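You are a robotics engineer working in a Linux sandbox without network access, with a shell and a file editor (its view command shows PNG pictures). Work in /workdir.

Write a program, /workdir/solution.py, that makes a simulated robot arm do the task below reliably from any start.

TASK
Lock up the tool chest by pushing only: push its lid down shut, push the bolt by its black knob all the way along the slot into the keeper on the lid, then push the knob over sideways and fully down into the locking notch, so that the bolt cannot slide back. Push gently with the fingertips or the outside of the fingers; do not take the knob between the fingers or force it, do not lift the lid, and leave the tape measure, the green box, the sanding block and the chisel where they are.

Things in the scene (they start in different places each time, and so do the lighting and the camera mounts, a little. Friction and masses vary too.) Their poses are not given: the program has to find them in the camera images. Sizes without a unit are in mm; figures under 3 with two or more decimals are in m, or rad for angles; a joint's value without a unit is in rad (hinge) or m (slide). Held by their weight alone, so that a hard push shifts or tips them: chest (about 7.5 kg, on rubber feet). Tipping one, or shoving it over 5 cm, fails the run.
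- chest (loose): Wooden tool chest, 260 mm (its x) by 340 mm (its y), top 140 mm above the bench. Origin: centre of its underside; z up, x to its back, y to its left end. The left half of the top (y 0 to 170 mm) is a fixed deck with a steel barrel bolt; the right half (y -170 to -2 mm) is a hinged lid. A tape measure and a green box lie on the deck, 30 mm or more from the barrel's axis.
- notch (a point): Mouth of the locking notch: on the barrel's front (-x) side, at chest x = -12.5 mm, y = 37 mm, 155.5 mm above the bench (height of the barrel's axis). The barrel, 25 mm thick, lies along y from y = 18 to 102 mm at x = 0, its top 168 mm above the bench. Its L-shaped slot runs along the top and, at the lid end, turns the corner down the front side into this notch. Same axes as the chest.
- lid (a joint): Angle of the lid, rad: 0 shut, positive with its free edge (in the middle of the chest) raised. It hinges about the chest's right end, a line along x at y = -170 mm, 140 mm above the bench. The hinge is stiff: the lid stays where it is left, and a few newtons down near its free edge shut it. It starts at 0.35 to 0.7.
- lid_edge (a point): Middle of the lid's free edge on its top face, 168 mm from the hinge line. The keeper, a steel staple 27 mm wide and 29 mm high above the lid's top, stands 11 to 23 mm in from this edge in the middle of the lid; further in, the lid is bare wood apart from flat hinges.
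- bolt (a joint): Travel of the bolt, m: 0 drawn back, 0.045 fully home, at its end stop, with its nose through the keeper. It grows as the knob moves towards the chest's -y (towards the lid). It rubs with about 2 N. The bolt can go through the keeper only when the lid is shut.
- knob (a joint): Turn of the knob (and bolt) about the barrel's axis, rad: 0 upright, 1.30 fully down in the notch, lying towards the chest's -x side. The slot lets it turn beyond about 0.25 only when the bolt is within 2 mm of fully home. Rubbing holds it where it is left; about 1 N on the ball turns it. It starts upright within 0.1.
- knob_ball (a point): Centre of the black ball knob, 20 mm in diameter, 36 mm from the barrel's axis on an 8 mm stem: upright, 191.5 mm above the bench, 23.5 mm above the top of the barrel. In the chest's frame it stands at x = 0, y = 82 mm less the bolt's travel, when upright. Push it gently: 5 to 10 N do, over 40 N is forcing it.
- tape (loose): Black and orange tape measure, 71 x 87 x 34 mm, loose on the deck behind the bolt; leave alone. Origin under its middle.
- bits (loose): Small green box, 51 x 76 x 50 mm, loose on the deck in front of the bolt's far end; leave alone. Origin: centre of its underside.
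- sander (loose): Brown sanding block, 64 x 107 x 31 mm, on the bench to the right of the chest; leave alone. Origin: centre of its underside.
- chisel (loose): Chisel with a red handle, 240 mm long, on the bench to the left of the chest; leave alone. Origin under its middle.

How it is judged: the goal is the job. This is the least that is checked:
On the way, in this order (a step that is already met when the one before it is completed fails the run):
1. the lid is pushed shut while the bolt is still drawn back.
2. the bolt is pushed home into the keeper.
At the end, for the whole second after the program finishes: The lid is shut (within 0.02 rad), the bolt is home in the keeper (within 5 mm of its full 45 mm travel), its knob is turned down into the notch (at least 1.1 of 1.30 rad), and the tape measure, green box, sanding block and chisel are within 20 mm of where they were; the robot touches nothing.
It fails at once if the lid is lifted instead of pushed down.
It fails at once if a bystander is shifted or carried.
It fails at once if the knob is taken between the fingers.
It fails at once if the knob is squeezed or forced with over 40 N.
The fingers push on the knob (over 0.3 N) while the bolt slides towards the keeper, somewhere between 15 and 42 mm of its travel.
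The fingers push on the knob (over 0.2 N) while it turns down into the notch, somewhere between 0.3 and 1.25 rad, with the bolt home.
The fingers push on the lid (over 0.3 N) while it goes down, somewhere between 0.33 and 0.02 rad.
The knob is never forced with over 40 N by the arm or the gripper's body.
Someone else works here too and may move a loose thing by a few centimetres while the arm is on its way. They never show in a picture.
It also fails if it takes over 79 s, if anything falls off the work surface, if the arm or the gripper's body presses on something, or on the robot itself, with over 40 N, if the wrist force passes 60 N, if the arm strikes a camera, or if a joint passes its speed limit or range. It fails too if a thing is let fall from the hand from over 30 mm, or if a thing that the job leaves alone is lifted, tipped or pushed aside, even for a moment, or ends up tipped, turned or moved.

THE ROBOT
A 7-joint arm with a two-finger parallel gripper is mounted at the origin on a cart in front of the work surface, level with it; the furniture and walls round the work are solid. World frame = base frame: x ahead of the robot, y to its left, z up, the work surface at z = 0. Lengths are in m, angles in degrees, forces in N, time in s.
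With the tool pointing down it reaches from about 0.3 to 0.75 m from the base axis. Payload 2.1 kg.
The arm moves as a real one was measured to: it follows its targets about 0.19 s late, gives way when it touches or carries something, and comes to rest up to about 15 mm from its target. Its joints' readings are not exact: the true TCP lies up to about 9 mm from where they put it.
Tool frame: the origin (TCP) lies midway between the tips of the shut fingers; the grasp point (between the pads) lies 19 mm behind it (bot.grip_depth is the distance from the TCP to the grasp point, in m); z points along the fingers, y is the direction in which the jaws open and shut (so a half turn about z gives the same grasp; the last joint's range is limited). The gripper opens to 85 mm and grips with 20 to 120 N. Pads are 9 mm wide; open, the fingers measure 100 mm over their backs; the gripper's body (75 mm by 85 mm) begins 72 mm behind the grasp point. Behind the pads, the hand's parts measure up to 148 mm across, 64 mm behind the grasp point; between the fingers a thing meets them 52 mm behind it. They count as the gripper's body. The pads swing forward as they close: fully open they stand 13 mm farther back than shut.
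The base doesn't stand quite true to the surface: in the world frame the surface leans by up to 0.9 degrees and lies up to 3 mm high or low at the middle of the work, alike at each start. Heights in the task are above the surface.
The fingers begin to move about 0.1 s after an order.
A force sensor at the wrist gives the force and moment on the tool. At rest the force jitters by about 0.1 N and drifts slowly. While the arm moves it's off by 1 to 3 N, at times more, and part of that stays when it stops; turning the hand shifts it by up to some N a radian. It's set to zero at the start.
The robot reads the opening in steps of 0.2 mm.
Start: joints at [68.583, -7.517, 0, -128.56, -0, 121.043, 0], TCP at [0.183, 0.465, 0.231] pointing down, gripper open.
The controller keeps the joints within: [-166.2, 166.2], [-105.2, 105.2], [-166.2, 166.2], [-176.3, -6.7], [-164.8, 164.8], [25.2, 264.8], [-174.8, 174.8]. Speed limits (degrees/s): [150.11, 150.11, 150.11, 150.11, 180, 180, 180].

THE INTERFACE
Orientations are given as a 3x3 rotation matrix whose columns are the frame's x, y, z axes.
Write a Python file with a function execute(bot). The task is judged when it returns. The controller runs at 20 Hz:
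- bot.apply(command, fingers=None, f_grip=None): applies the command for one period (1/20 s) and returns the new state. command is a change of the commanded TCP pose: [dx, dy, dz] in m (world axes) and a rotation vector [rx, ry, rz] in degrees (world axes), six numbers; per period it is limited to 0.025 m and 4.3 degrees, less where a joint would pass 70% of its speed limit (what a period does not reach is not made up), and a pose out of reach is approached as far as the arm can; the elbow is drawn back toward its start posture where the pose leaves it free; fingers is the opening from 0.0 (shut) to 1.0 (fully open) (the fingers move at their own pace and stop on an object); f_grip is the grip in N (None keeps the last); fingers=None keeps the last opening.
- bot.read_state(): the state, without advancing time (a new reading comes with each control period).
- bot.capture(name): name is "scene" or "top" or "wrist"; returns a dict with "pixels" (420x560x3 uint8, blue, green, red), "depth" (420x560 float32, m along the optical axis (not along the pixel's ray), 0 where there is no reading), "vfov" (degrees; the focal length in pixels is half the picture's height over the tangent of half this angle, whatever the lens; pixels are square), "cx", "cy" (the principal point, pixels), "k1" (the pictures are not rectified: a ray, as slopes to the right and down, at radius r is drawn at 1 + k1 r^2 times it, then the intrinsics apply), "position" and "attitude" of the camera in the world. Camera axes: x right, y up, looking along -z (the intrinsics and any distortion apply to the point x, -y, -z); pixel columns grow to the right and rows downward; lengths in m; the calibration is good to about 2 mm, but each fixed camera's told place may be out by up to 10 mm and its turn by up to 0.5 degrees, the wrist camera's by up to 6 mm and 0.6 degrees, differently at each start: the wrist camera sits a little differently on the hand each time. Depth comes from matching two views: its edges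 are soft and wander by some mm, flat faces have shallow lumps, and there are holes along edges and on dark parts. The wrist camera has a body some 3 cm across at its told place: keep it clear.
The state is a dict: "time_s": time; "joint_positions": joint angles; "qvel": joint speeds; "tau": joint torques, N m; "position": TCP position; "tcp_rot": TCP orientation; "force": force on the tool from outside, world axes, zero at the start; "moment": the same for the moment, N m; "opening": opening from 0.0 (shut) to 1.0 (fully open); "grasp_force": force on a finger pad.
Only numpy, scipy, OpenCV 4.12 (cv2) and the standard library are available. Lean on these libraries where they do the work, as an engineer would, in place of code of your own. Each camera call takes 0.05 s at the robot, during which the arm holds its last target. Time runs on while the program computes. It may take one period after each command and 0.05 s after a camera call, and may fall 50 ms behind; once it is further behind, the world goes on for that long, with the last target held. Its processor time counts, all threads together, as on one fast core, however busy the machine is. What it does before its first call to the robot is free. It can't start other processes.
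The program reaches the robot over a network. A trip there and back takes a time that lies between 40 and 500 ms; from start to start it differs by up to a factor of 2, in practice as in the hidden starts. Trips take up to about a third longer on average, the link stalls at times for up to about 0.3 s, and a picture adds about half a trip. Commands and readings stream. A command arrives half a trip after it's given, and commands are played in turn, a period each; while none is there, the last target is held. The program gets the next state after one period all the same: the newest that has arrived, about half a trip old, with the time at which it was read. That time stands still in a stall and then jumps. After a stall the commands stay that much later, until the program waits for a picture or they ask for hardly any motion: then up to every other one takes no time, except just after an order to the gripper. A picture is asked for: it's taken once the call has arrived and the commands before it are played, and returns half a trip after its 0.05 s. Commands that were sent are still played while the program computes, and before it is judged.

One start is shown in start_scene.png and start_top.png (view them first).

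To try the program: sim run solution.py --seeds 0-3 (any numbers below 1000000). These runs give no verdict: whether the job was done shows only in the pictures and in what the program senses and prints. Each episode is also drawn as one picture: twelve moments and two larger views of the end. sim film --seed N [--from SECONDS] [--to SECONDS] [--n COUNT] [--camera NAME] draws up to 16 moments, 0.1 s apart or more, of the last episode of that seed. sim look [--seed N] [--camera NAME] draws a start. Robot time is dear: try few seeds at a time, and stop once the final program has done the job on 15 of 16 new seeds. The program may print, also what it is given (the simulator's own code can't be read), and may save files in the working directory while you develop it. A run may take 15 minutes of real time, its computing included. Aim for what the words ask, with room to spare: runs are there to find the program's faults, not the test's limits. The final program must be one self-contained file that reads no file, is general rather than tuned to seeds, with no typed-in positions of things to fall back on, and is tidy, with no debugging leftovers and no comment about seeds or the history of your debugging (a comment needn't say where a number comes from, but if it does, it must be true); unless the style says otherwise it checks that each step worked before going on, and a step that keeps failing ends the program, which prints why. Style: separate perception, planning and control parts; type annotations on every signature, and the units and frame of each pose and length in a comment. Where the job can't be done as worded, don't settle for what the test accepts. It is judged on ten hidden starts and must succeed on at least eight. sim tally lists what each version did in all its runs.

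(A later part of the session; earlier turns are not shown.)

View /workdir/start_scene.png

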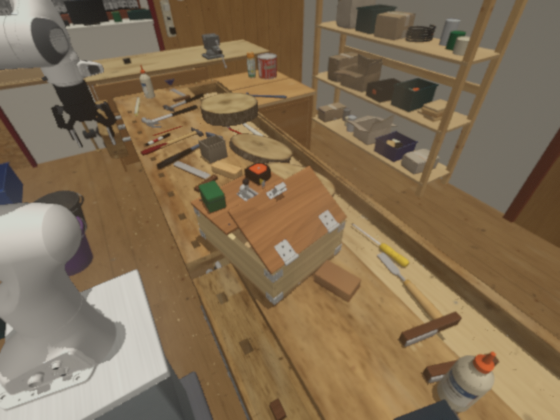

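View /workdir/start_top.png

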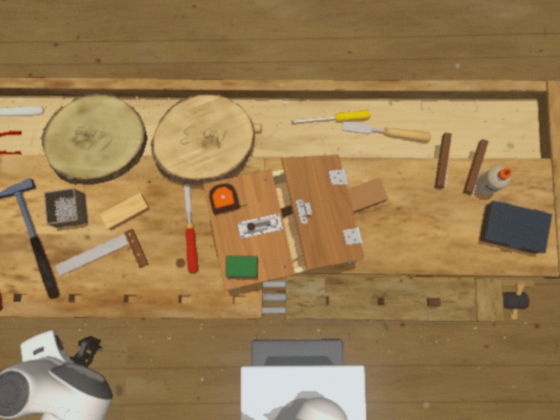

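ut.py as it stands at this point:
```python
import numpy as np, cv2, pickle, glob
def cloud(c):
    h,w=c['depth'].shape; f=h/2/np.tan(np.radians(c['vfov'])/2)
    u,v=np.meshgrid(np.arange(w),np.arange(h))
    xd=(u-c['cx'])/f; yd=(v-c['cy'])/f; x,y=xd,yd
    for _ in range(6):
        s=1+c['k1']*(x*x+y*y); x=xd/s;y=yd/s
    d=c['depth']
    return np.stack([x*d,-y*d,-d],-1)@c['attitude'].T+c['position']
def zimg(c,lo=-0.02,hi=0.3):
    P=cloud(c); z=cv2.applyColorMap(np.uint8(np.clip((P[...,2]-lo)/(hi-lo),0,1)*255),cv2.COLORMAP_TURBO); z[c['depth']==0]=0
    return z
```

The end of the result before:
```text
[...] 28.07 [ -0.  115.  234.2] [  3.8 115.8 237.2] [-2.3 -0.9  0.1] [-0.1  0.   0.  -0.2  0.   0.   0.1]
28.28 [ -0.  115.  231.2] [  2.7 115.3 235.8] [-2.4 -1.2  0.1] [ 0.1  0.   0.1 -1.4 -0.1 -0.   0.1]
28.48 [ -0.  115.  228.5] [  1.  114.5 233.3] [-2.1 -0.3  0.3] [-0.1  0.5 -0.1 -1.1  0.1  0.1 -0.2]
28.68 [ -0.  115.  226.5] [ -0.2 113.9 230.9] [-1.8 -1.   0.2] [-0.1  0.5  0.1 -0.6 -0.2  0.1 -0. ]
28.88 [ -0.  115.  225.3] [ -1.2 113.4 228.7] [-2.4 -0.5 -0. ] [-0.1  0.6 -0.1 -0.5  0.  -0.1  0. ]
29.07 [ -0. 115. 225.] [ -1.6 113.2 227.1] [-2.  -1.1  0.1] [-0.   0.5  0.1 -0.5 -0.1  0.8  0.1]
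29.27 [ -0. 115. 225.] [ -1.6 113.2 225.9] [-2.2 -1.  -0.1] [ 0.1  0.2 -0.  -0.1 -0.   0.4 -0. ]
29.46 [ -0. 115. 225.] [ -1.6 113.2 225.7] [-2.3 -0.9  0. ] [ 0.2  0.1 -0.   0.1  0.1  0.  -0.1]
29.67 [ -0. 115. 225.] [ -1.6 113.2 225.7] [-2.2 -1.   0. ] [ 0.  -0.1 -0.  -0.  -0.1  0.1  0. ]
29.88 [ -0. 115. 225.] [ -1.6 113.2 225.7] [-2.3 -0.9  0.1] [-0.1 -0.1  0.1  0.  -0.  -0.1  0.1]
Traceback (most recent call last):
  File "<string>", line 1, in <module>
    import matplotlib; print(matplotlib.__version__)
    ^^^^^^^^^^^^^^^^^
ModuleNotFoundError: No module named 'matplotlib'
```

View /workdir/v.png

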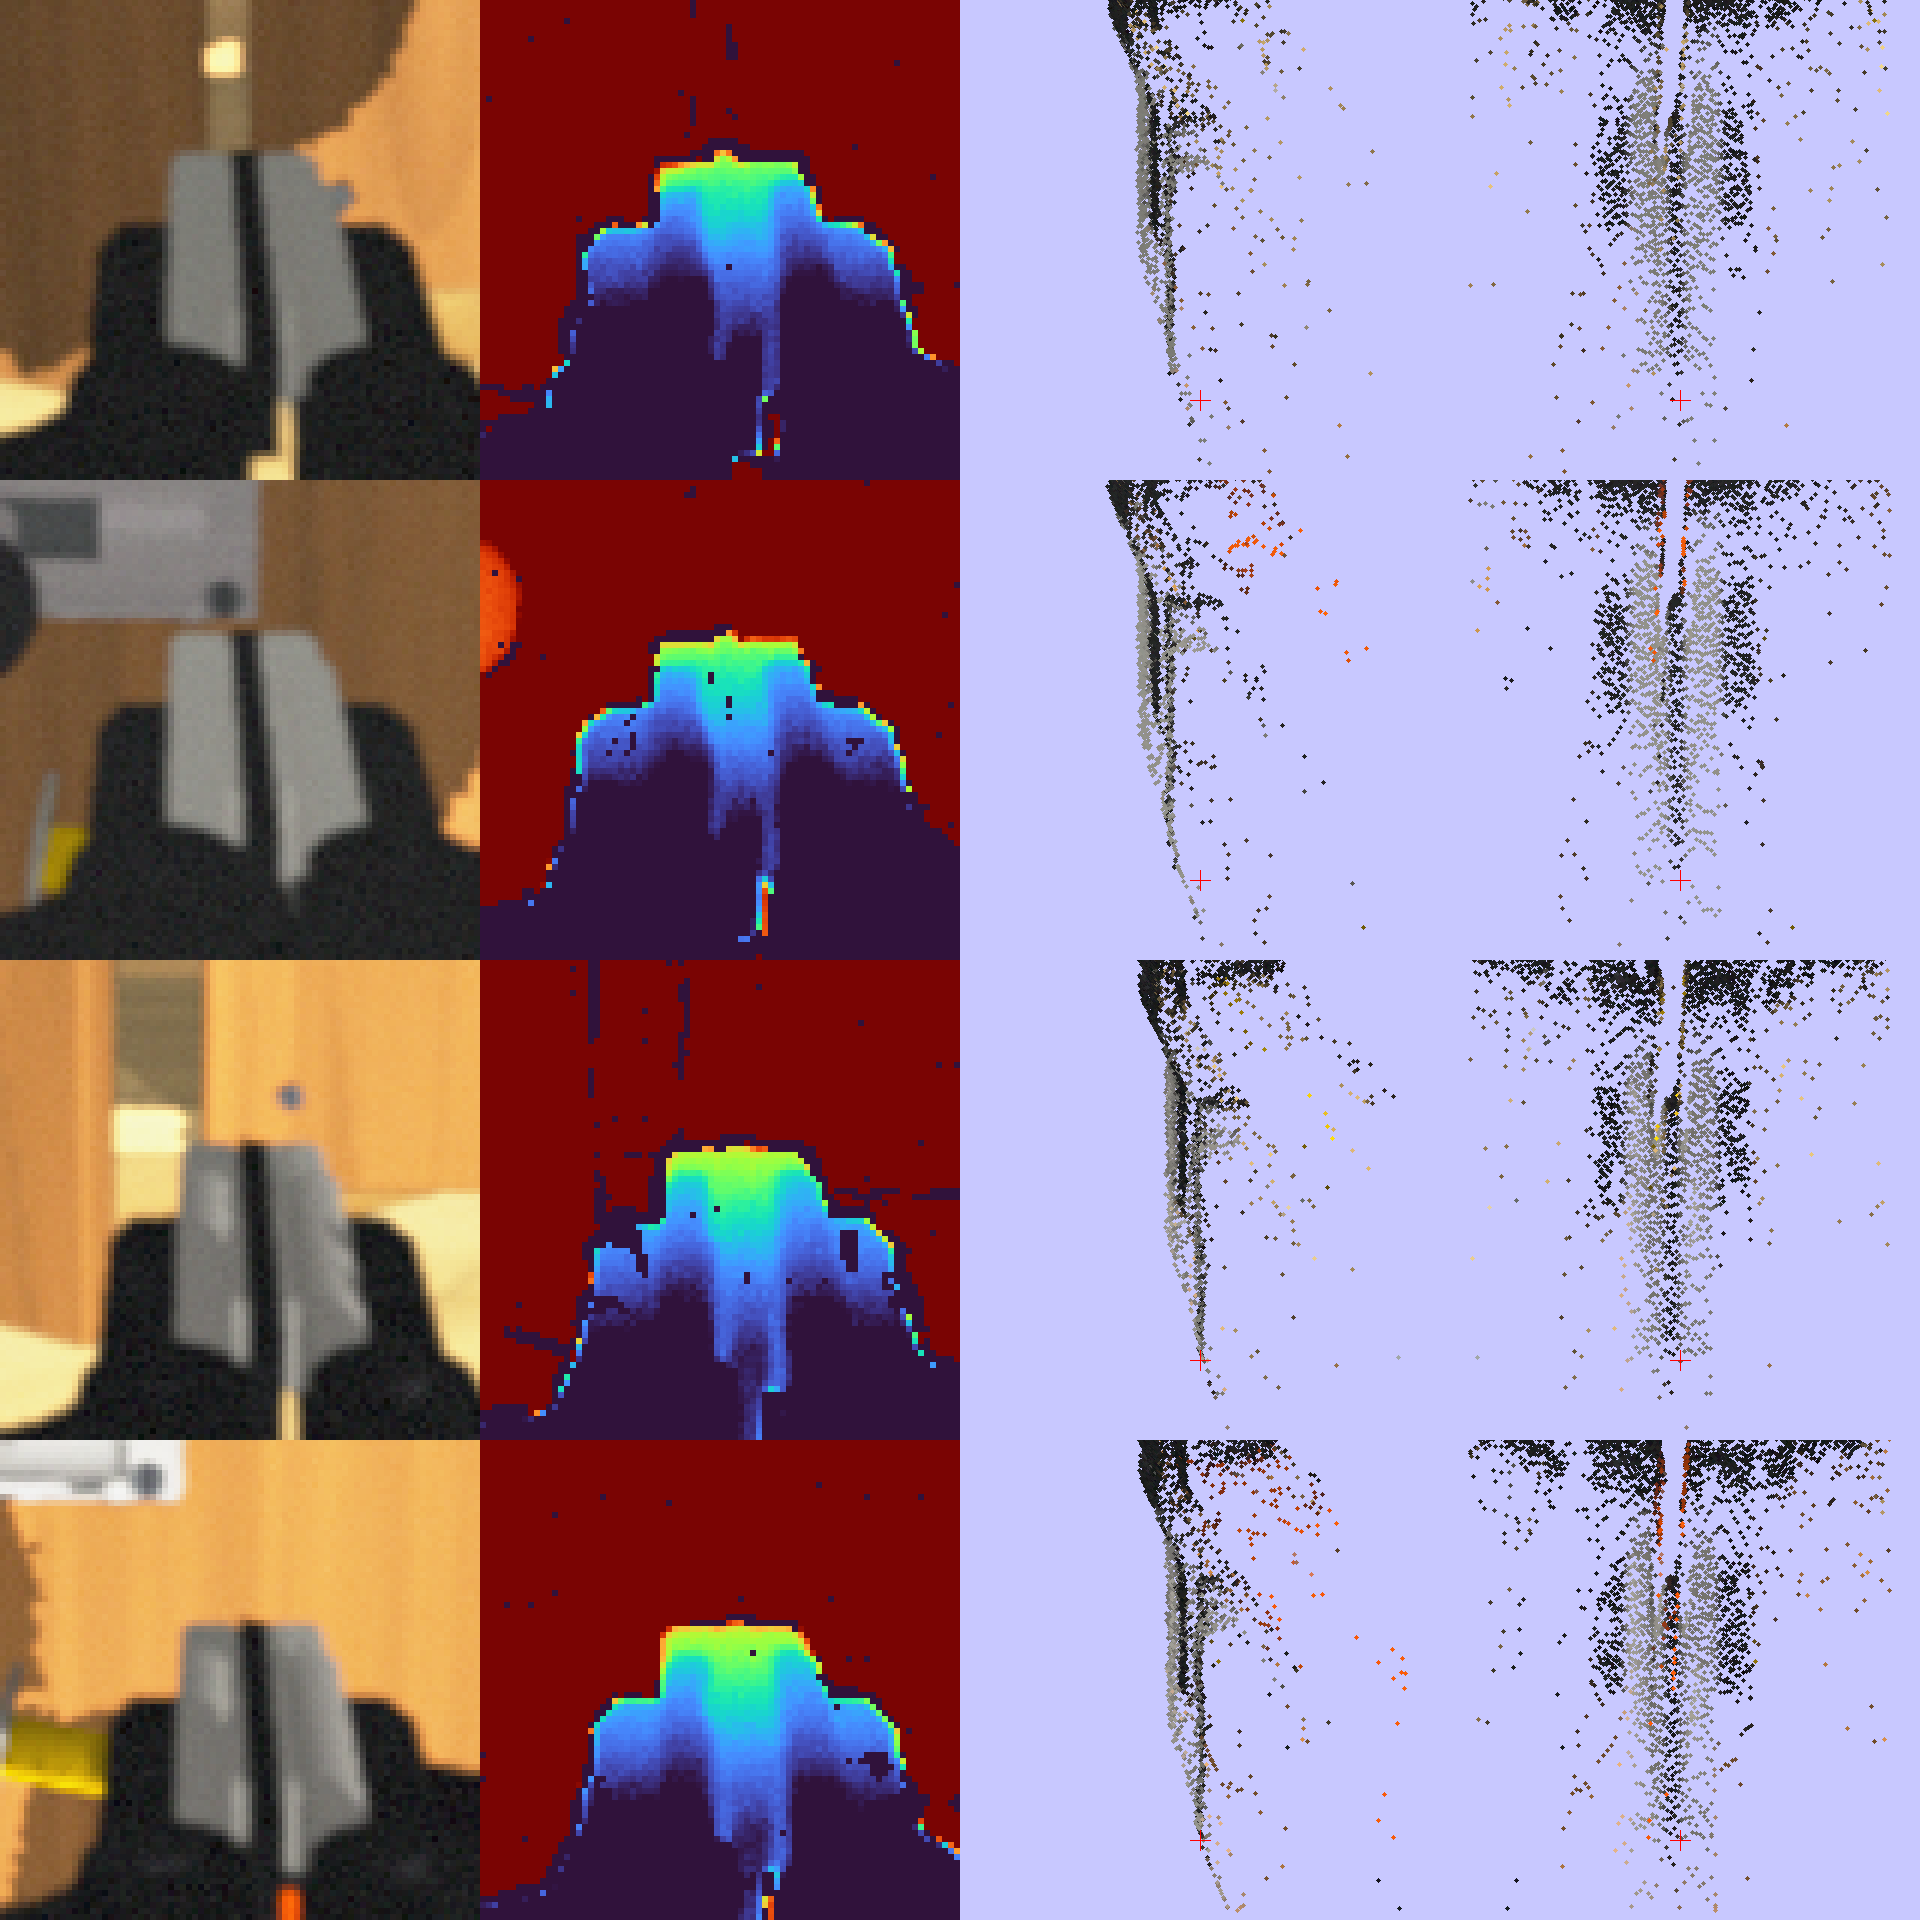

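```bash
cd /workdir; cat > kin.py <<'E'
from ut import *
from scipy.spatial.transform import Rotation as Ro
np.set_printoptions(precision=2,suppress=True,linewidth=200)
DH=[(0,.333,0),(0,0,-90),(0,.316,90),(.0825,0,90),(-.0825,.384,-90),(0,0,90),(.088,0,90)]
def fk(q,L=0):
    R=np.eye(3);p=np.zeros(3);ax=[];og=[]
    for (a,d,al),t in zip(DH,q):
        ca,sa=np.cos(np.radians(al)),np.sin(np.radians(al)); c,s=np.cos(t),np.sin(t)
        p=p+R[:,0]*a; R=R@np.array([[c,-s,0],[ca*s,ca*c,-sa],[sa*s,sa*c,ca]]); p=p+R[:,2]*d
        ax.append(R[:,2]);og.append(p)
    p=p+R[:,2]*L; ax=np.array(ax)
    return p,R,np.vstack([np.cross(ax,p-np.array(og)).T,ax.T])
Q0=np.radians([68.583,-7.517,0,-128.56,0,121.043,0])
if __name__=='__main__':
  for f in sorted(glob.glob('data/e_*')):
    D=pickle.load(open(f,'rb'))
    for cp,cR,s in D['log'][::300]:
        p,R,J=fk(np.radians(s['joint_positions'])); print((s['position']-p)@R*1000,Ro.from_matrix(R.T@s['tcp_rot']).as_rotvec(degrees=True))
    L=((s['position']-p)@R)[2]
    q=Q0.copy(); p0,R0,_=fk(q,L); c0,cR0,_=D['log'][0]
    for i,(cp,cR,s) in enumerate(D['log']):
        for _ in range(3):
            p,R,J=fk(q,L); e=np.r_[cp-c0+p0-p,Ro.from_matrix(cR@cR0.T@R0@R.T).as_rotvec()]
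            Ji=np.linalg.pinv(J); q=q+Ji@e+0.03*(np.eye(7)-Ji@J)@(Q0-q)
        if i%12==0: print('%.1f'%s['time_s'],np.degrees(q)-s['joint_positions'],s['qvel'].round(1),s['joint_positions'].round(0))
E
python3 kin.py
```

```text
[  0.    -0.   298.43] [0. 0. 0.]
[ -0.    -0.   298.43] [ 0.  0. -0.]
[ -0.    -0.   298.43] [ 0.  0. -0.]
0.3 [-0.   -0.13  0.    0.   -0.    0.   -0.  ] [ 0.  -0.1 -0.1  0.  -0.1 -0.  -0.1] [  69.   -7.   -0. -129.    0.  121.    0.]
0.9 [  0.    -3.18  -0.     8.28  -0.   -11.39   0.  ] [ -0.   -4.1  -0.1  11.8  -0.  -16.4  -0.1] [  69.   -8.    0. -127.    0.  120.   -0.]
1.5 [-0.48 -0.87 -0.48  0.99 -0.11 -2.52  0.18] [ -0.2  -1.7  -0.   11.7  -0.  -12.6  -0. ] [  69.  -11.    0. -117.    0.  106.    0.]
2.1 [-4.31 -8.86 -3.96 -7.87 -2.06 -0.77  1.41] [-8.2 -9.8 -7.  -9.6  0.1 -1.7 -0. ] [  67.  -13.   -1. -117.    0.  104.    0.]
2.7 [-6.99 -6.3  -7.2  -4.36 -4.85 -0.97  0.96] [-21.3 -16.6 -13.7 -13.3  -7.9  -2.   -0.1] [  58.  -23.   -8. -126.   -3.  103.    0.]
3.2 [ -4.09   4.2  -11.17   5.63  -3.6    0.04  -1.47] [-27.   -0.  -15.    0.1  -5.7   0.3  -5.3] [  44.  -27.  -16. -129.   -7.  103.   -1.]
3.9 [  6.2    8.26 -12.96   9.35   1.07  -0.32  -1.13] [-18.7  22.   -6.8  19.2   0.6   1.9  -4.9] [  29.  -19.  -24. -122.   -8.  104.   -5.]
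4.5 [ 13.77   0.6  -13.34   2.41  -0.74  -0.58   0.43] [-10.    9.3   3.1   8.4   3.9   0.1  -2.7] [  20.   -9.  -25. -112.   -5.  104.   -7.]
5.1 [ 18.7   -0.77 -17.62   1.25  -1.66  -0.57   0.81] [-7.7  0.1  7.2  0.   1.1 -0.  -0.8] [  15.   -8.  -20. -111.   -4.  104.   -8.]
6.3 [ 23.76  -2.82 -19.96  -2.94  -3.18   1.92   4.35] [-3.6  0.6  4.8 -0.   0.6 -0.   0. ] [  11.   -7.  -16. -111.   -3.  104.   -8.]
6.9 [ 26.93  -5.72 -20.44  -8.66  -4.87   5.84  10.09] [ -0.   -2.   11.2 -15.4   0.7  11.7  10.9] [  10.   -7.  -11. -115.   -3.  107.   -6.]
7.5 [ 27.49  -3.9  -24.85  -2.68  -5.44   1.72   6.55] [-0.  -1.9  5.8 -8.5  0.8  6.5  5.5] [  10.  -10.   -5. -124.   -2.  113.    0.]
8.1 [ 27.38  -3.34 -25.51  -1.34  -5.58   0.76   5.77] [-0.  -0.2  0.2  0.   0.2 -0.1 -0.1] [  10.  -10.   -4. -126.   -2.  114.    1.]
9.4 [ 27.9   -3.04 -26.14  -1.92  -5.62   1.61   5.75] [-0.4 -0.   0.6 -0.2  0.1  0.2  0.1] [   9.  -10.   -3. -126.   -2.  114.    1.]
10.0 [ 28.38  -1.54 -26.93  -2.68  -5.24   3.49   5.58] [-0.5  0.1  1.  -5.9  0.2  6.4  0.4] [   9.  -10.   -3. -127.   -1.  116.    1.]
10.6 [ 28.67  -1.4  -27.57  -1.01  -5.01   1.73   5.2 ] [-0.4  2.1  0.9 -2.8  0.3  4.7  0.4] [   8.   -9.   -2. -130.   -1.  120.    1.]
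11.2 [ 28.91  -1.77 -27.85  -0.5   -5.07   0.84   5.15] [-0.4 -0.   0.5 -0.   0.1 -0.  -0.1] [   8.   -9.   -2. -131.   -1.  121.    1.]
12.4 [ 29.22  -1.63 -28.17  -0.36  -5.03   0.84   5.08] [-0.  -0.  -0.  -0.  -0.  -0.1  0.1] [   8.   -9.   -2. -131.   -1.  121.    1.]
13.0 [ 29.55  -0.36 -28.61   0.9   -4.33   0.63   4.48] [-0.2  0.6  0.2 -0.   0.1  0.9 -0. ] [   8.   -9.   -2. -131.   -1.  121.    1.]
13.7 [ 29.95   0.58 -29.14   2.08  -3.41   0.11   3.7 ] [-0.3  2.2  0.3  2.7  0.1 -0.  -0. ] [   7.   -8.   -1. -130.   -1.  122.    1.]
14.3 [ 30.2   -0.1  -29.43   1.29  -3.05   0.06   3.39] [-0.2  1.6  0.2  1.6  0.1  0.  -0. ] [   7.   -7.   -1. -129.   -1.  122.    1.]
14.8 [ 30.33  -0.45 -29.55   0.92  -3.07   0.06   3.39] [-0.1  0.   0.2  0.1 -0.1  0.   0.1] [   7.   -6.   -1. -129.   -1.  122.    1.]
15.5 [ 30.41  -0.6  -29.61   0.78  -3.17   0.07   3.46] [-0.1  0.   0.3 -0.1 -0.1  0.  -0. ] [   7.   -6.   -1. -129.   -1.  122.    1.]
16.1 [ 30.37  -1.94 -29.45  -0.52  -3.95   0.16   4.09] [-0.2  0.1  0.1  0.1 -0.1  0.1 -0.1] [   7.   -6.   -1. -129.   -1.  122.    1.]
16.6 [ 30.17  -3.64 -29.12  -2.06  -4.9    0.24   4.87] [-0.2 -0.   0.1 -1.   0.1 -0.1 -0.1] [   7.   -6.   -1. -129.   -1.  122.    1.]
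17.2 [ 30.04  -3.42 -28.95  -1.61  -5.26   0.26   5.16] [ 0.  -1.7  0.1 -1.6 -0.1 -0.1  0. ] [   7.   -7.   -1. -130.   -1.  122.    1.]
17.9 [ 30.03  -3.01 -28.94  -1.19  -5.25   0.27   5.15] [-0.  -0.   0.1 -0.1  0.1  0.1 -0. ] [   7.   -8.   -1. -130.   -1.  122.    1.]
18.5 [ 30.08  -3.   -28.91  -1.19  -5.24   0.27   5.23] [ 0.   0.1  0.1  0.1  0.  -0.1  0. ] [   7.   -8.   -1. -130.   -1.  122.    1.]
19.1 [ 30.42  -2.9  -28.69  -1.14  -5.17   0.28   5.86] [-0.1 -0.   1.1 -0.   0.1 -0.   0.9] [   7.   -8.   -1. -130.   -1.  122.    2.]
19.6 [ 30.88  -2.74 -28.96  -1.05  -5.09   0.28   5.95] [ 0.1  0.   1.5 -0.   0.1 -0.1  1.4] [   7.   -8.    0. -130.   -1.  122.    2.]
20.3 [ 31.01  -2.67 -29.43  -1.01  -5.1    0.29   5.55] [ 0.7  0.   0.2  0.   0.  -0.   0.8] [   7.   -8.    1. -130.   -1.  122.    3.]
20.9 [ 30.85  -2.68 -29.46  -1.01  -5.1    0.29   5.36] [ 0.1  0.1 -0.  -0.1 -0.  -0.   0.1] [   7.   -8.    1. -130.   -1.  122.    3.]
21.4 [ 30.77  -2.69 -29.51  -1.02  -5.12   0.29   5.25] [-0.   0.2 -0.1  0.   0.   0.1  0. ] [   7.   -8.    1. -130.   -1.  122.    3.]
22.1 [ 30.41  -2.82 -29.93  -1.1   -5.27   0.28   4.55] [-0.   0.2 -0.1  0.  -0.1 -0.   0.1] [   7.   -8.    1. -130.   -1.  122.    3.]
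22.6 [ 29.96  -2.96 -29.76  -1.17  -5.45   0.27   3.66] [-0.2 -0.1 -1.4 -0.  -0.  -0.  -0.1] [   7.   -8.    0. -130.   -1.  122.    3.]
23.2 [ 29.91  -3.01 -29.42  -1.19  -5.52   0.27   3.3 ] [-0.6  0.  -0.5 -0.1 -0.   0.   0. ] [   7.   -8.   -0. -130.   -1.  122.    3.]
23.8 [ 30.04  -3.01 -29.38  -1.19  -5.52   0.27   3.3 ] [-0.2 -0.1 -0.1 -0.1  0.1  0.1  0. ] [   7.   -8.   -0. -130.   -1.  122.    3.]
24.5 [ 30.07  -3.06 -29.37  -1.12  -5.54   0.15   3.34] [ 0.   0.  -0.   0.1  0.  -0.1 -0.1] [   7.   -8.   -0. -130.   -1.  122.    3.]
25.1 [ 30.1   -3.35 -29.24  -0.5   -5.71  -0.91   3.52] [-0.1 -0.8  0.  -0.2 -0.   0.2 -0.2] [   7.   -8.   -0. -130.   -1.  122.    3.]
25.6 [ 30.13  -3.16 -29.08   0.33  -5.91  -2.23   3.71] [-0.1 -1.6  0.   0.  -0.2 -0.7 -0. ] [   7.   -9.   -0. -130.   -1.  122.    3.]
26.3 [ 30.17  -2.5  -29.04   0.66  -5.99  -2.03   3.8 ] [-0.  -0.7  0.   0.1 -0.1 -1.  -0. ] [   7.  -10.   -0. -130.   -1.  121.    3.]
26.9 [ 30.19  -2.38 -29.05   0.58  -5.99  -1.84   3.81] [-0.  -0.1  0.1 -0.   0.1 -0.   0. ] [   7.  -10.   -0. -130.   -1.  121.    3.]
27.5 [ 30.21  -2.34 -29.07   0.51  -5.98  -1.72   3.81] [-0.1  0.   0.1  0.1 -0.  -0.1  0.1] [   7.  -10.   -0. -130.   -1.  121.    3.]
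28.1 [ 30.21  -1.91 -29.2   -0.15  -5.83  -0.67   3.68] [-0.2  0.   0.   0.   0.1  0.1  0.1] [   7.  -10.   -0. -130.   -1.  121.    3.]
28.7 [ 30.21  -1.39 -29.35  -0.72  -5.62   0.68   3.5 ] [ 0.   0.7 -0.  -1.  -0.   0.  -0. ] [   7.  -10.   -0. -130.   -1.  121.    3.]
29.2 [ 30.19  -1.6  -29.4   -0.63  -5.52   1.1    3.42] [-0.   0.6 -0.1 -0.8 -0.   1.  -0. ] [   7.   -9.   -0. -131.   -1.  121.    3.]
29.9 [ 30.19  -1.71 -29.39  -0.49  -5.52   0.87   3.42] [-0.1  0.   0.1 -0.1  0.   0.   0.1] [   7.   -9.   -0. -131.   -1.  121.    3.]
30.5 [ 29.99  -1.88 -29.62   0.12  -5.61   0.13   2.98] [-0.1 -0.   0.   0.1  0.   0.2  0.1] [   7.   -9.   -0. -131.   -1.  121.    3.]
31.1 [ 29.67  -2.48 -31.66   5.61  -5.99  -6.37   0.21] [-3.6 -0.1 -3.   7.   0.1 -3.4 -6.5] [   6.   -9.   -1. -130.   -1.  121.    2.]
31.6 [ 31.24  -0.67 -32.6    7.96  -5.23  -7.32  -0.54] [ -5.4  -0.   -4.4  15.4  -0.  -14.4  -9.7] [   3.   -9.   -3. -122.   -1.  114.   -4.]
32.2 [ 33.8    0.01 -32.63   4.15  -4.46  -3.35   1.46] [-4.   3.7 -0.7 11.3  0.1 -7.7 -4.7] [  -0.   -8.   -5. -114.   -1.  107.   -8.]
32.9 [ 34.8   -1.22 -32.68   1.58  -4.48  -1.74   2.49] [-0.5  0.3  0.2  0.2  0.1  0.1 -0.2] [  -1.   -7.   -5. -111.   -1.  105.   -9.]
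33.5 [ 35.4   -1.78 -33.56   1.3   -4.83  -1.88   2.39] [-1.4 -0.1  1.5  0.1  0.  -0.1 -0.1] [  -2.   -7.   -4. -111.   -1.  105.   -9.]
34.1 [ 35.34  -6.57 -35.45  -0.7   -8.12  -3.13   1.86] [-7.1 -1.6  0.   0.   0.1 -2.8 -6.1] [  -4.   -7.   -4. -111.   -1.  104.  -11.]
34.7 [ 36.38  -9.9  -36.21  -1.16 -12.84  -3.99   3.19] [ -9.4  -6.6  -6.5  -1.3  -0.6  -5.1 -13.1] [  -9.  -10.   -7. -111.   -1.  101.  -17.]
35.3 [ 39.52 -10.03 -36.88   1.92 -15.25  -5.27   5.19] [-11.6  -4.2  -6.3  -0.   -1.9  -3.6 -15.2] [ -15.  -14.  -11. -112.   -2.   99.  -26.]
35.9 [ 45.1   -9.6  -38.41   3.97 -16.15  -5.68   8.21] [-10.4  -0.1  -2.6   4.6  -0.1  -3.5 -11.9] [ -22.  -15.  -13. -110.   -3.   96.  -34.]
36.5 [ 49.95 -10.19 -39.07   2.58 -16.44  -4.8   12.01] [-4.5  1.9  0.4  2.2 -0.1 -0.7 -3.7] [ -26.  -14.  -14. -108.   -3.   95.  -39.]
37.1 [ 52.93 -10.67 -41.53   2.26 -16.5   -4.71  12.68] [-4.7  0.1  4.1  0.1  0.2 -0.1 -0.7] [ -29.  -14.  -11. -108.   -3.   95.  -39.]
38.3 [ 54.28 -10.1  -43.08   2.19 -15.78  -4.45  18.97] [-3.8  0.2  2.9 -0.  -0.  -0.1 -0. ] [ -32.  -13.   -9. -108.   -3.   95.  -40.]
39.0 [ 52.17  -7.85 -42.33   1.99 -13.57  -3.63  30.97] [-6.2  0.1  5.3 -0.   1.2  0.1 39.5] [ -35.  -13.   -6. -108.   -2.   95.  -28.]
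39.5 [ 49.7   -5.7  -41.26   1.85 -11.65  -2.98  36.27] [-6.5  0.2  5.6  0.1  1.2 -0.  59.2] [ -39.  -13.   -3. -108.   -2.   95.    2.]
40.1 [ 48.79  -4.42 -41.07   1.83 -10.62  -2.67  32.1 ] [-4.9  0.   4.4  0.1  0.7 -0.2 56.6] [ -42.  -13.   -0. -108.   -1.   95.   38.]
40.7 [ 49.29  -3.98 -41.72   1.82 -10.41  -2.51  19.72] [-2.   0.   1.7  0.2  0.2 -0.1 34. ] [ -44.  -13.    2. -108.   -1.   95.   66.]
41.4 [ 49.89  -4.07 -42.22   1.79 -10.55  -2.48  10.56] [ 0.1 -0.1  0.   0.1  0.1 -0.1  1.9] [ -45.  -13.    2. -108.   -1.   95.   76.]
[ -0.    -0.   298.43] [ 0. -0. -0.]
[ -0.    -0.   298.43] [ 0. -0.  0.]
[ -0.    -0.   298.43] [ 0. -0.  0.]
0.3 [ 0.   -0.13 -0.    0.01 -0.    0.   -0.  ] [-0.1  0.1 -0.1 -0.1  0.1  0.  -0. ] [  69.   -7.    0. -129.    0.  121.    0.]
0.9 [  0.    -2.93   0.     7.61  -0.   -10.46  -0.  ] [ -0.1  -5.7   0.1  14.7   0.  -20.2  -0.1] [  69.   -8.   -0. -127.    0.  119.    0.]
1.5 [-0.53 -0.76 -0.46  0.35 -0.1  -1.8   0.53] [ 0.  -0.1  0.2  7.  -0.1 -6.9 -0. ] [  69.  -12.   -0. -116.   -0.  105.    0.]
2.1 [-4.   -7.49 -3.21 -6.62 -1.92 -0.61  3.95] [-10.6 -11.9  -7.8 -11.3  -0.   -1.6   6.2] [  66.  -13.   -2. -117.   -0.  104.    1.]
2.7 [-6.38 -4.25 -5.82 -2.88 -3.8  -0.64  4.62] [-24.3 -12.9 -13.3 -10.5  -7.   -0.9   7.8] [  56.  -23.   -8. -126.   -3.  103.    6.]
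3.3 [-1.87  5.68 -8.96  6.62 -2.21  0.17  4.45] [-26.9   4.8 -13.4   6.   -2.4   0.1   4.8] [  40.  -25.  -17. -127.   -6.  103.   10.]
3.9 [  6.89   7.78 -12.34   8.83   2.07  -0.72   2.78] [-18.5  22.9  -4.6  21.3   6.    0.2   3.4] [  26.  -14.  -22. -117.   -6.  104.   12.]
4.5 [ 14.28   0.77 -13.92   2.11   0.19  -1.     1.67] [-8.8  6.5  5.1  6.2  2.3 -0.   0.3] [  18.   -4.  -23. -108.   -2.  104.   13.]
5.1 [ 18.28   0.05 -17.77   1.37  -0.17  -1.     1.45] [-3.8  0.1  3.6  0.1  0.4 -0.  -0.1] [  14.   -4.  -19. -107.   -2.  104.   14.]
6.3 [ 23.38   0.04 -20.6   -0.98  -0.33   1.4    3.79] [-3.5  0.9  5.5 -0.   0.7  0.   1.4] [  10.   -4.  -15. -107.   -2.  104.   14.]
6.9 [ 26.9    0.59 -22.96  -3.21   0.5    4.79   4.84] [-0.   3.6 11.3 -8.8  0.9 11.7 11.5] [  10.   -2.   -9. -110.   -1.  107.   18.]
7.5 [ 27.19  -0.16 -26.66  -0.79   0.97   1.55   1.13] [ 0.6  2.3  3.9 -2.   0.   4.2  4.6] [  10.    0.   -4. -113.   -1.  112.   24.]
8.1 [ 27.19  -0.41 -27.11  -0.6    0.97   1.09   0.63] [-0.1  0.1  0.4  0.  -0.   0.1  0.1] [  10.    0.   -4. -113.   -1.  113.   25.]
9.3 [ 27.62  -0.1  -27.62  -1.15   1.15   1.88   0.5 ] [-0.7 -0.1  0.7 -0.1 -0.1  0.2 -0.1] [  10.    0.   -3. -113.   -1.  113.   25.]
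9.9 [ 28.06   0.86 -28.17  -1.97   2.07   3.4   -0.04] [-0.4  2.2  0.7 -2.8 -0.1  4.3  0.3] [  10.    1.   -3. -115.   -1.  115.   25.]
10.5 [ 28.39   0.47 -28.69  -1.06   2.62   2.    -0.56] [-0.4  2.   0.8 -2.5  0.   4.5  0.5] [   9.    2.   -2. -117.   -1.  118.   25.]
11.1 [ 28.73   0.08 -29.07  -0.59   2.62   1.12  -0.63] [-0.4 -0.1  0.7  0.  -0.  -0.1  0.1] [   9.    3.   -2. -117.   -1.  119.   25.]
12.3 [ 29.02   0.22 -29.42  -0.45   2.7    1.09  -0.73] [-0.2  0.2  0.  -0.   0.   0.2  0. ] [   9.    3.   -2. -117.   -1.  119.   25.]
12.9 [ 28.93   1.38 -29.7    0.88   3.44   0.67  -1.55] [-0.6  0.4 -0.  -0.1  0.1  0.5 -0.1] [   8.    3.   -2. -117.   -1.  119.   25.]
13.5 [ 28.83   2.3  -29.89   2.08   4.38   0.01  -2.57] [-0.6  2.1  0.2  2.6  0.  -0.1  0. ] [   8.    4.   -2. -117.   -1.  119.   25.]
14.1 [ 28.95   1.75 -29.98   1.38   4.75  -0.17  -2.97] [-0.4  1.4  0.2  1.4  0.   0.  -0.1] [   8.    5.   -2. -115.   -1.  119.   25.]
14.7 [ 29.11   1.51 -30.12   1.1    4.75  -0.17  -2.97] [-0.3 -0.   0.3 -0.   0.1  0.1  0. ] [   8.    5.   -1. -115.   -1.  119.   25.]
15.3 [ 29.28   1.37 -30.23   0.95   4.67  -0.13  -2.88] [-0.2 -0.2  0.2 -0.1  0.  -0.  -0. ] [   7.    5.   -1. -115.   -1.  119.   25.]
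15.9 [ 29.74   0.15 -30.3   -0.41   3.93   0.21  -2.09] [-0.1 -0.   0.4 -0.  -0.   0.  -0.1] [   7.    5.   -1. -115.   -1.  119.   25.]
16.5 [ 30.21  -1.41 -30.44  -2.03   2.99   0.61  -1.06] [ 0.   0.   0.6 -0.6  0.1 -0.1 -0. ] [   7.    5.   -1. -115.   -1.  119.   25.]
17.1 [ 30.37  -1.44 -30.61  -1.79   2.62   0.75  -0.64] [-0.1 -1.3  0.2 -1.3 -0.1  0.2 -0.1] [   7.    4.   -1. -116.   -1.  119.   25.]
17.7 [ 30.36  -1.17 -30.64  -1.48   2.62   0.75  -0.64] [-0.  -0.1 -0.   0.  -0.2 -0.   0. ] [   7.    4.   -1. -116.   -1.  119.   25.]
18.3 [ 30.39  -1.11 -30.61  -1.41   2.66   0.74  -0.59] [-0.   0.2 -0.1  0.  -0.1 -0.   0.1] [   7.    4.   -1. -116.   -1.  119.   25.]
18.9 [ 30.67  -0.53 -30.57  -0.77   2.98   0.6   -0.42] [ 0.1  0.1  0.8 -0.   0.   0.   1. ] [   7.    4.   -0. -116.   -1.  119.   25.]
19.5 [ 31.01   0.23 -30.74   0.08   3.4    0.4   -0.46] [ 0.  -0.1  0.9 -0.1  0.2 -0.   1. ] [   7.    4.    0. -116.   -1.  119.   26.]
20.1 [ 30.82   0.53 -31.     0.42   3.56   0.32  -1.  ] [ 0.7  0.1  0.2  0.1  0.  -0.   0.9] [   8.    4.    1. -116.   -1.  119.   27.]
20.7 [ 30.66   0.53 -31.02   0.42   3.56   0.32  -1.18] [ 0.  -0.  -0.   0.   0.1 -0.1 -0. ] [   8.    4.    1. -116.   -1.  119.   27.]
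21.3 [ 30.61   0.47 -31.05   0.35   3.53   0.34  -1.24] [-0.   0.1 -0.  -0.   0.   0.  -0. ] [   8.    4.    1. -116.   -1.  119.   27.]
21.9 [ 30.35  -0.13 -31.32  -0.33   3.2    0.5   -1.64] [ 0.   0.  -0.2 -0.1  0.  -0.   0. ] [   8.    4.    1. -116.   -1.  119.   27.]
22.5 [ 30.    -0.88 -31.1   -1.16   2.79   0.68  -2.15] [ 0.1 -0.1 -1.1  0.   0.   0.1  0. ] [   8.    4.    0. -116.   -1.  119.   27.]
23.1 [ 30.14  -1.17 -30.93  -1.48   2.62   0.75  -2.36] [-0.3  0.1 -0.1 -0.  -0.   0.  -0. ] [   8.    4.   -0. -116.   -1.  119.   27.]
23.7 [ 30.21  -1.17 -30.91  -1.48   2.62   0.75  -2.36] [-0.1 -0.   0.1 -0.1 -0.2  0.1  0.1] [   7.    4.   -0. -116.   -1.  119.   27.]
24.2 [ 30.23  -1.22 -30.91  -1.41   2.59   0.65  -2.34] [ 0.  -0.1 -0.  -0.  -0.2  0.  -0. ] [   7.    4.   -0. -116.   -1.  119.   27.]
24.9 [ 30.27  -1.41 -30.89  -0.81   2.32  -0.31  -2.15] [-0.1 -1.  -0.1 -0.  -0.   0.1 -0. ] [   7.    4.   -0. -116.   -1.  119.   27.]
25.5 [ 30.29  -1.25 -30.85  -0.01   2.01  -1.54  -1.93] [-0.2 -0.9 -0.1 -0.  -0.  -0.1 -0.1] [   7.    3.   -0. -116.   -1.  119.   27.]
26.1 [ 30.29  -0.72 -30.81   0.31   1.89  -1.53  -1.84] [-0.  -0.8 -0.1  0.1 -0.  -0.8 -0. ] [   7.    2.   -0. -116.   -1.  119.   27.]
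26.7 [ 30.28  -0.56 -30.8    0.31   1.89  -1.38  -1.84] [ 0.   0.1  0.  -0.  -0.   0.1 -0. ] [   7.    2.   -0. -116.   -1.  119.   27.]
27.3 [ 30.28  -0.52 -30.8    0.24   1.92  -1.27  -1.86] [ 0.  -0.   0.1  0.  -0.1 -0.   0.1] [   7.    2.   -0. -116.   -1.  119.   27.]
27.9 [ 30.26  -0.13 -30.82  -0.39   2.15  -0.31  -2.03] [ 0.  -0.   0.  -0.1 -0.1  0.1  0. ] [   7.    2.   -0. -116.   -1.  119.   27.]
28.5 [ 30.24   0.36 -30.86  -0.74   2.48   0.92  -2.26] [-0.1  0.5 -0.1 -1.1  0.1  0.1 -0.2] [   7.    2.   -0. -117.   -1.  119.   27.]
29.1 [ 30.25   0.23 -30.89  -0.68   2.62   1.32  -2.36] [-0.   0.5  0.1 -0.5 -0.1  0.8  0.1] [   7.    3.   -0. -117.   -1.  119.   27.]
29.7 [ 30.27   0.14 -30.9   -0.57   2.62   1.15  -2.36] [ 0.  -0.1 -0.  -0.  -0.1  0.1  0. ] [   7.    3.   -0. -117.   -1.  119.   27.]
30.3 [ 30.07  -0.31 -31.11  -0.34   2.35   0.53  -2.63] [-0.  -0.   0.1  0.1  0.1 -0.1 -0.1] [   7.    3.   -0. -117.   -1.  119.   27.]
30.6 [ 28.63  -3.72 -32.86   2.58   0.31  -5.3   -5.08] [-2.9 -0.8 -0.5  0.1  0.   0.  -3.2] [   7.    3.   -0. -117.   -1.  119.   27.]
31.5 [ 28.94  -3.11 -33.32   5.94  -1.1   -8.61  -4.97] [ -6.2  -6.2  -4.5   8.4   0.1 -13.8 -10.3] [   4.   -0.   -2. -115.   -1.  115.   22.]
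32.1 [ 31.38  -1.1  -32.42   3.41  -1.26  -4.17  -1.67] [-4.8 -1.  -2.   8.8  0.1 -9.9 -6.8] [   1.   -2.   -4. -109.   -1.  107.   17.]
32.7 [ 32.93  -1.   -32.18   0.76  -1.26  -1.41   0.21] [-0.   0.1 -0.1  0.1  0.1 -0.4 -0. ] [  -1.   -3.   -4. -106.   -1.  104.   15.]
33.3 [ 33.18  -1.62 -32.68   0.38  -1.65  -1.49  -0.27] [-1.3 -0.1  1.3  0.   0.1 -0.  -0.2] [  -1.   -3.   -4. -106.   -1.  104.   15.]
33.9 [ 32.43  -7.21 -34.82  -2.65  -5.32  -2.65  -4.85] [-4.4 -1.4  0.1  0.2  0.  -2.1 -7.3] [  -2.   -3.   -4. -106.   -1.  104.   14.]
34.5 [ 33.02 -11.65 -36.76  -3.48 -10.84  -4.02  -7.18] [ -7.8  -8.9  -6.2  -5.4  -0.2  -3.6 -21.2] [  -6.   -6.   -5. -108.   -1.  102.    5.]
35.1 [ 35.7  -11.45 -37.49   0.62 -14.9   -5.64  -5.57] [-10.6  -6.8  -7.9  -1.3  -2.5  -5.  -27.4] [ -12.  -11.  -10. -110.   -1.   99.  -10.]
35.7 [ 41.64 -10.19 -38.     3.9  -15.95  -6.08   1.07] [-11.   -2.   -4.8   1.3  -1.   -2.7 -23.7] [ -18.  -14.  -14. -110.   -3.   97.  -26.]
36.3 [ 47.72 -10.26 -37.82   2.65 -16.23  -4.9   10.32] [ -6.6   0.   -0.    2.2   0.   -1.7 -10.1] [ -24.  -14.  -15. -108.   -3.   95.  -37.]
36.9 [ 50.94 -10.57 -39.77   2.26 -16.29  -4.68  12.37] [-5.1  0.5  5.   0.  -0.  -0.1 -0.6] [ -27.  -14.  -13. -108.   -3.   95.  -39.]
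38.3 [ 53.52 -10.07 -42.41   2.19 -15.56  -4.42  18.81] [-3.9  0.3  2.9  0.   0.  -0.1  0. ] [ -31.  -13.  -10. -108.   -3.   95.  -39.]
38.9 [ 51.59  -7.83 -41.83   1.98 -13.45  -3.6   29.86] [-6.5  0.1  5.8  0.   1.1 -0.2 40.6] [ -35.  -13.   -7. -108.   -2.   95.  -26.]
39.5 [ 49.44  -5.69 -41.04   1.85 -11.59  -2.95  33.21] [-6.6  0.1  5.8  0.   1.1  0.  60.2] [ -38.  -13.   -3. -108.   -2.   95.    5.]
40.1 [ 48.6   -4.42 -40.91   1.83 -10.57  -2.66  28.83] [-4.9  0.1  4.3 -0.1  0.8  0.  56.5] [ -42.  -13.   -0. -108.   -1.   95.   41.]
40.7 [ 49.03  -3.99 -41.49   1.82 -10.36  -2.5   17.78] [-1.9  0.   1.6 -0.   0.1 -0.2 30.8] [ -44.  -13.    2. -108.   -1.   95.   68.]
41.3 [ 49.56  -4.08 -41.93   1.79 -10.49  -2.48  10.48] [ 0.1 -0.   0.1 -0.1  0.  -0.1  1.6] [ -44.  -13.    2. -108.   -1.   95.   76.]
```

```bash
cd /workdir; cat > idn.py <<'E'
from kin import *
from scipy.optimize import least_squares
L=.29843
for f in sorted(glob.glob('data/e_*')):
  D=pickle.load(open(f,'rb'))
  t=np.array([s['time_s'] for _,_,s in D['log']]); Q=np.array([s['joint_positions'] for _,_,s in D['log']])
  for g in (0.05,):
    q=Q0.copy(); p0,R0,_=fk(q,L); c0,cR0,_=D['log'][0]; QC=[]
    for i,(cp,cR,s) in enumerate(D['log']):
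        for k in range(3):
            p,R,J=fk(q,L); e=np.r_[cp-c0+p0-p,Ro.from_matrix(cR@cR0.T@R0@R.T).as_rotvec()]
            Ji=np.linalg.pinv(J); q=q+Ji@e+(k==0)*g*(np.eye(7)-Ji@J)[:,2]*(-q[2])
        QC.append(np.degrees(q))
    QC=np.array(QC)
    for i in range(200,560,20): print('%.1f'%t[i],QC[i]-Q[i],D['log'][i][2]['qvel'].round(1))
    a,b=202,700
    tc=np.median(t[a:b]-.05*np.arange(b-a))+.05*np.arange(b-a)
    for j in range(7):
        def res(x):
            d,tau,dl,off=x; y=Q[a,j]; Y=[]
            for c in QC[a:b,j]:
                e=c-off-y; y+=(e-np.clip(e,-d,d))*(1-np.exp(-.05/tau)); Y.append(y)
            return np.interp(t[a:b],tc+dl,Y)-Q[a:b,j]
        r=least_squares(res,[.4,.15,.2,0],bounds=([0,.02,-1,-2],[3,2,1,2]),loss='soft_l1',f_scale=.05); print(j+1,r.x,np.std(r.fun).round(3))
E
python3 idn.py
```

```text
12.2 [-1.42 -0.32  1.44 -0.57  1.12  1.12  0.38] [ 0.1  0.   0.   0.1 -0.1 -0.2 -0.1]
13.2 [-1.34  1.28  1.34  1.43  1.1   0.58  0.32] [-0.3  0.8  0.3 -0.1  0.1  1.2 -0.1]
14.3 [-1.19  0.88  1.21  1.26  1.07  0.18  0.28] [-0.2  1.6  0.2  1.6  0.1  0.  -0. ]
15.3 [-1.08  0.53  1.1   0.89  1.05  0.18  0.27] [-0.2  0.   0.   0.1 -0.   0.   0.1]
16.2 [-0.98 -1.29  1.02 -1.15  1.04  0.4   0.31] [-0.  -0.1  0.3  0.1 -0.1  0.   0.1]
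17.2 [-0.92 -1.96  0.95 -1.68  1.03  0.54  0.34] [ 0.  -1.7  0.1 -1.6 -0.1 -0.1  0. ]
18.2 [-0.88 -1.56  0.91 -1.26  1.03  0.54  0.34] [ 0.  -0.1 -0.  -0.1 -0.1  0.  -0. ]
19.2 [-0.22 -1.48  1.04 -1.18  1.03  0.54  1.24] [ 0.1  0.   1.3 -0.1  0.3  0.   1.2]
20.3 [ 0.58 -1.38 -0.   -1.07  0.91  0.53  0.95] [ 0.7  0.   0.2  0.   0.  -0.   0.8]
21.2 [ 0.7  -1.38 -0.34 -1.07  0.85  0.53  0.77] [-0.1 -0.  -0.  -0.1 -0.1 -0.1  0. ]
22.3 [ 0.23 -1.5  -0.95 -1.19  0.71  0.54 -0.39] [ 0.1  0.  -1.3 -0.2 -0.  -0.1  0. ]
23.2 [-0.36 -1.56 -0.18 -1.26  0.64  0.55 -1.43] [-0.6  0.  -0.5 -0.1 -0.   0.   0. ]
24.2 [-0.44 -1.56  0.09 -1.26  0.69  0.54 -1.44] [-0.1  0.   0.1 -0.1  0.1 -0.  -0.1]
25.2 [-0.55 -1.81  0.24 -0.28  0.71 -1.07 -1.42] [-0.1 -1.2  0.  -0.1  0.   0.  -0.2]
26.3 [-0.61 -0.9   0.32  0.58  0.73 -1.69 -1.41] [-0.  -0.7  0.   0.1 -0.1 -1.  -0. ]
27.3 [-0.65 -0.77  0.38  0.49  0.74 -1.5  -1.4 ] [ 0.1  0.1  0.2  0.2 -0.1 -0.  -0.1]
28.3 [-0.67 -0.18  0.42 -0.52  0.75  0.11 -1.39] [ 0.   0.1  0.1 -0.2 -0.1  0.1  0. ]
29.2 [-0.69 -0.15  0.44 -0.7   0.75  1.38 -1.39] [-0.   0.6 -0.1 -0.8 -0.   1.  -0. ]
1 [0.98 0.34 0.09 0.08] 0.282
2 [ 1.02  0.02  0.43 -0.42] 0.294
3 [0.59 0.05 0.23 0.41] 0.435
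4 [ 1.16  0.26  0.21 -0.09] 0.228
5 [0.74 0.1  0.33 0.21] 0.056
6 [ 1.01  0.13  0.31 -0.46] 0.254
7 [ 1.07  0.02  0.38 -0.32] 0.052
12.1 [-1.52 -0.32  1.57 -0.59  0.9   1.14  0.59] [-0.1  0.   0.   0.1 -0.   0.  -0. ]
13.1 [-1.53  1.13  1.35  1.47  0.92  0.44  0.11] [-0.6  0.6 -0.  -0.  -0.1  0.7 -0. ]
14.1 [-1.31  0.82  1.26  1.36  0.93 -0.07 -0.29] [-0.4  1.4  0.2  1.4  0.   0.  -0.1]
15.1 [-1.17  0.58  1.14  1.07  0.92 -0.07 -0.27] [-0.3  0.   0.1 -0.2  0.   0.2  0.1]
16.1 [-0.87 -1.05  1.09 -1.03  0.89  0.4   0.2 ] [ 0.  -0.1  0.6 -0.2  0.1 -0.1 -0.1]
17.1 [-0.57 -1.85  0.74 -1.8   0.89  0.77  0.61] [-0.1 -1.3  0.2 -1.3 -0.1  0.2 -0.1]
18.1 [-0.5  -1.58  0.63 -1.48  0.89  0.77  0.61] [ 0.1  0.1  0.  -0.  -0.1 -0.   0.1]
19.0 [ 0.14 -0.79  0.66 -0.48  0.86  0.56  1.29] [ 0.1 -0.   1.   0.1  0.1 -0.   1.1]
20.1 [ 0.55 -0.09 -0.06  0.41  0.85  0.37  0.93] [ 0.7  0.1  0.2  0.1  0.  -0.   0.9]
21.1 [ 0.58 -0.09 -0.29  0.41  0.86  0.37  0.73] [ 0.1 -0.1 -0.  -0.   0.   0.1 -0. ]
22.1 [ 0.11 -0.9  -0.69 -0.63  0.91  0.59 -0.28] [ 0.1 -0.  -1.1  0.1 -0.1 -0.1  0.1]
23.1 [-0.22 -1.58 -0.17 -1.48  0.92  0.77 -1.14] [-0.3  0.1 -0.1 -0.  -0.   0.  -0. ]
24.1 [-0.29 -1.58  0.01 -1.48  0.91  0.77 -1.13] [ 0.  -0.  -0.  -0.  -0.  -0.1 -0.2]
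25.1 [-0.37 -1.71  0.1  -0.54  0.9  -0.74 -1.13] [-0.  -1.2  0.1 -0.1 -0.1 -0.1 -0.1]
26.1 [-0.41 -0.97  0.16  0.31  0.9  -1.53 -1.13] [-0.  -0.8 -0.1  0.1 -0.  -0.8 -0. ]
27.1 [-0.44 -0.8   0.2   0.31  0.9  -1.37 -1.12] [-0.1  0.  -0.1  0.1  0.  -0.1 -0.1]
28.1 [-0.45 -0.28  0.22 -0.67  0.9   0.14 -1.12] [-0.1  0.   0.  -0.2  0.   0.   0.1]
29.1 [-0.47 -0.18  0.23 -0.68  0.9   1.34 -1.12] [-0.   0.5  0.1 -0.5 -0.1  0.8  0.1]
1 [ 1.04  0.25  0.32 -0.08] 0.301
2 [ 0.58  0.09  0.57 -0.51] 0.419
3 [0.5  0.11 0.34 0.33] 0.477
4 [ 1.25  0.09  0.46 -0.22] 0.299
5 [0.88 0.08 0.5  0.35] 0.001
6 [ 1.05  0.1   0.48 -0.29] 0.252
7 [ 1.02  0.08  0.5  -0.29] 0.09
```

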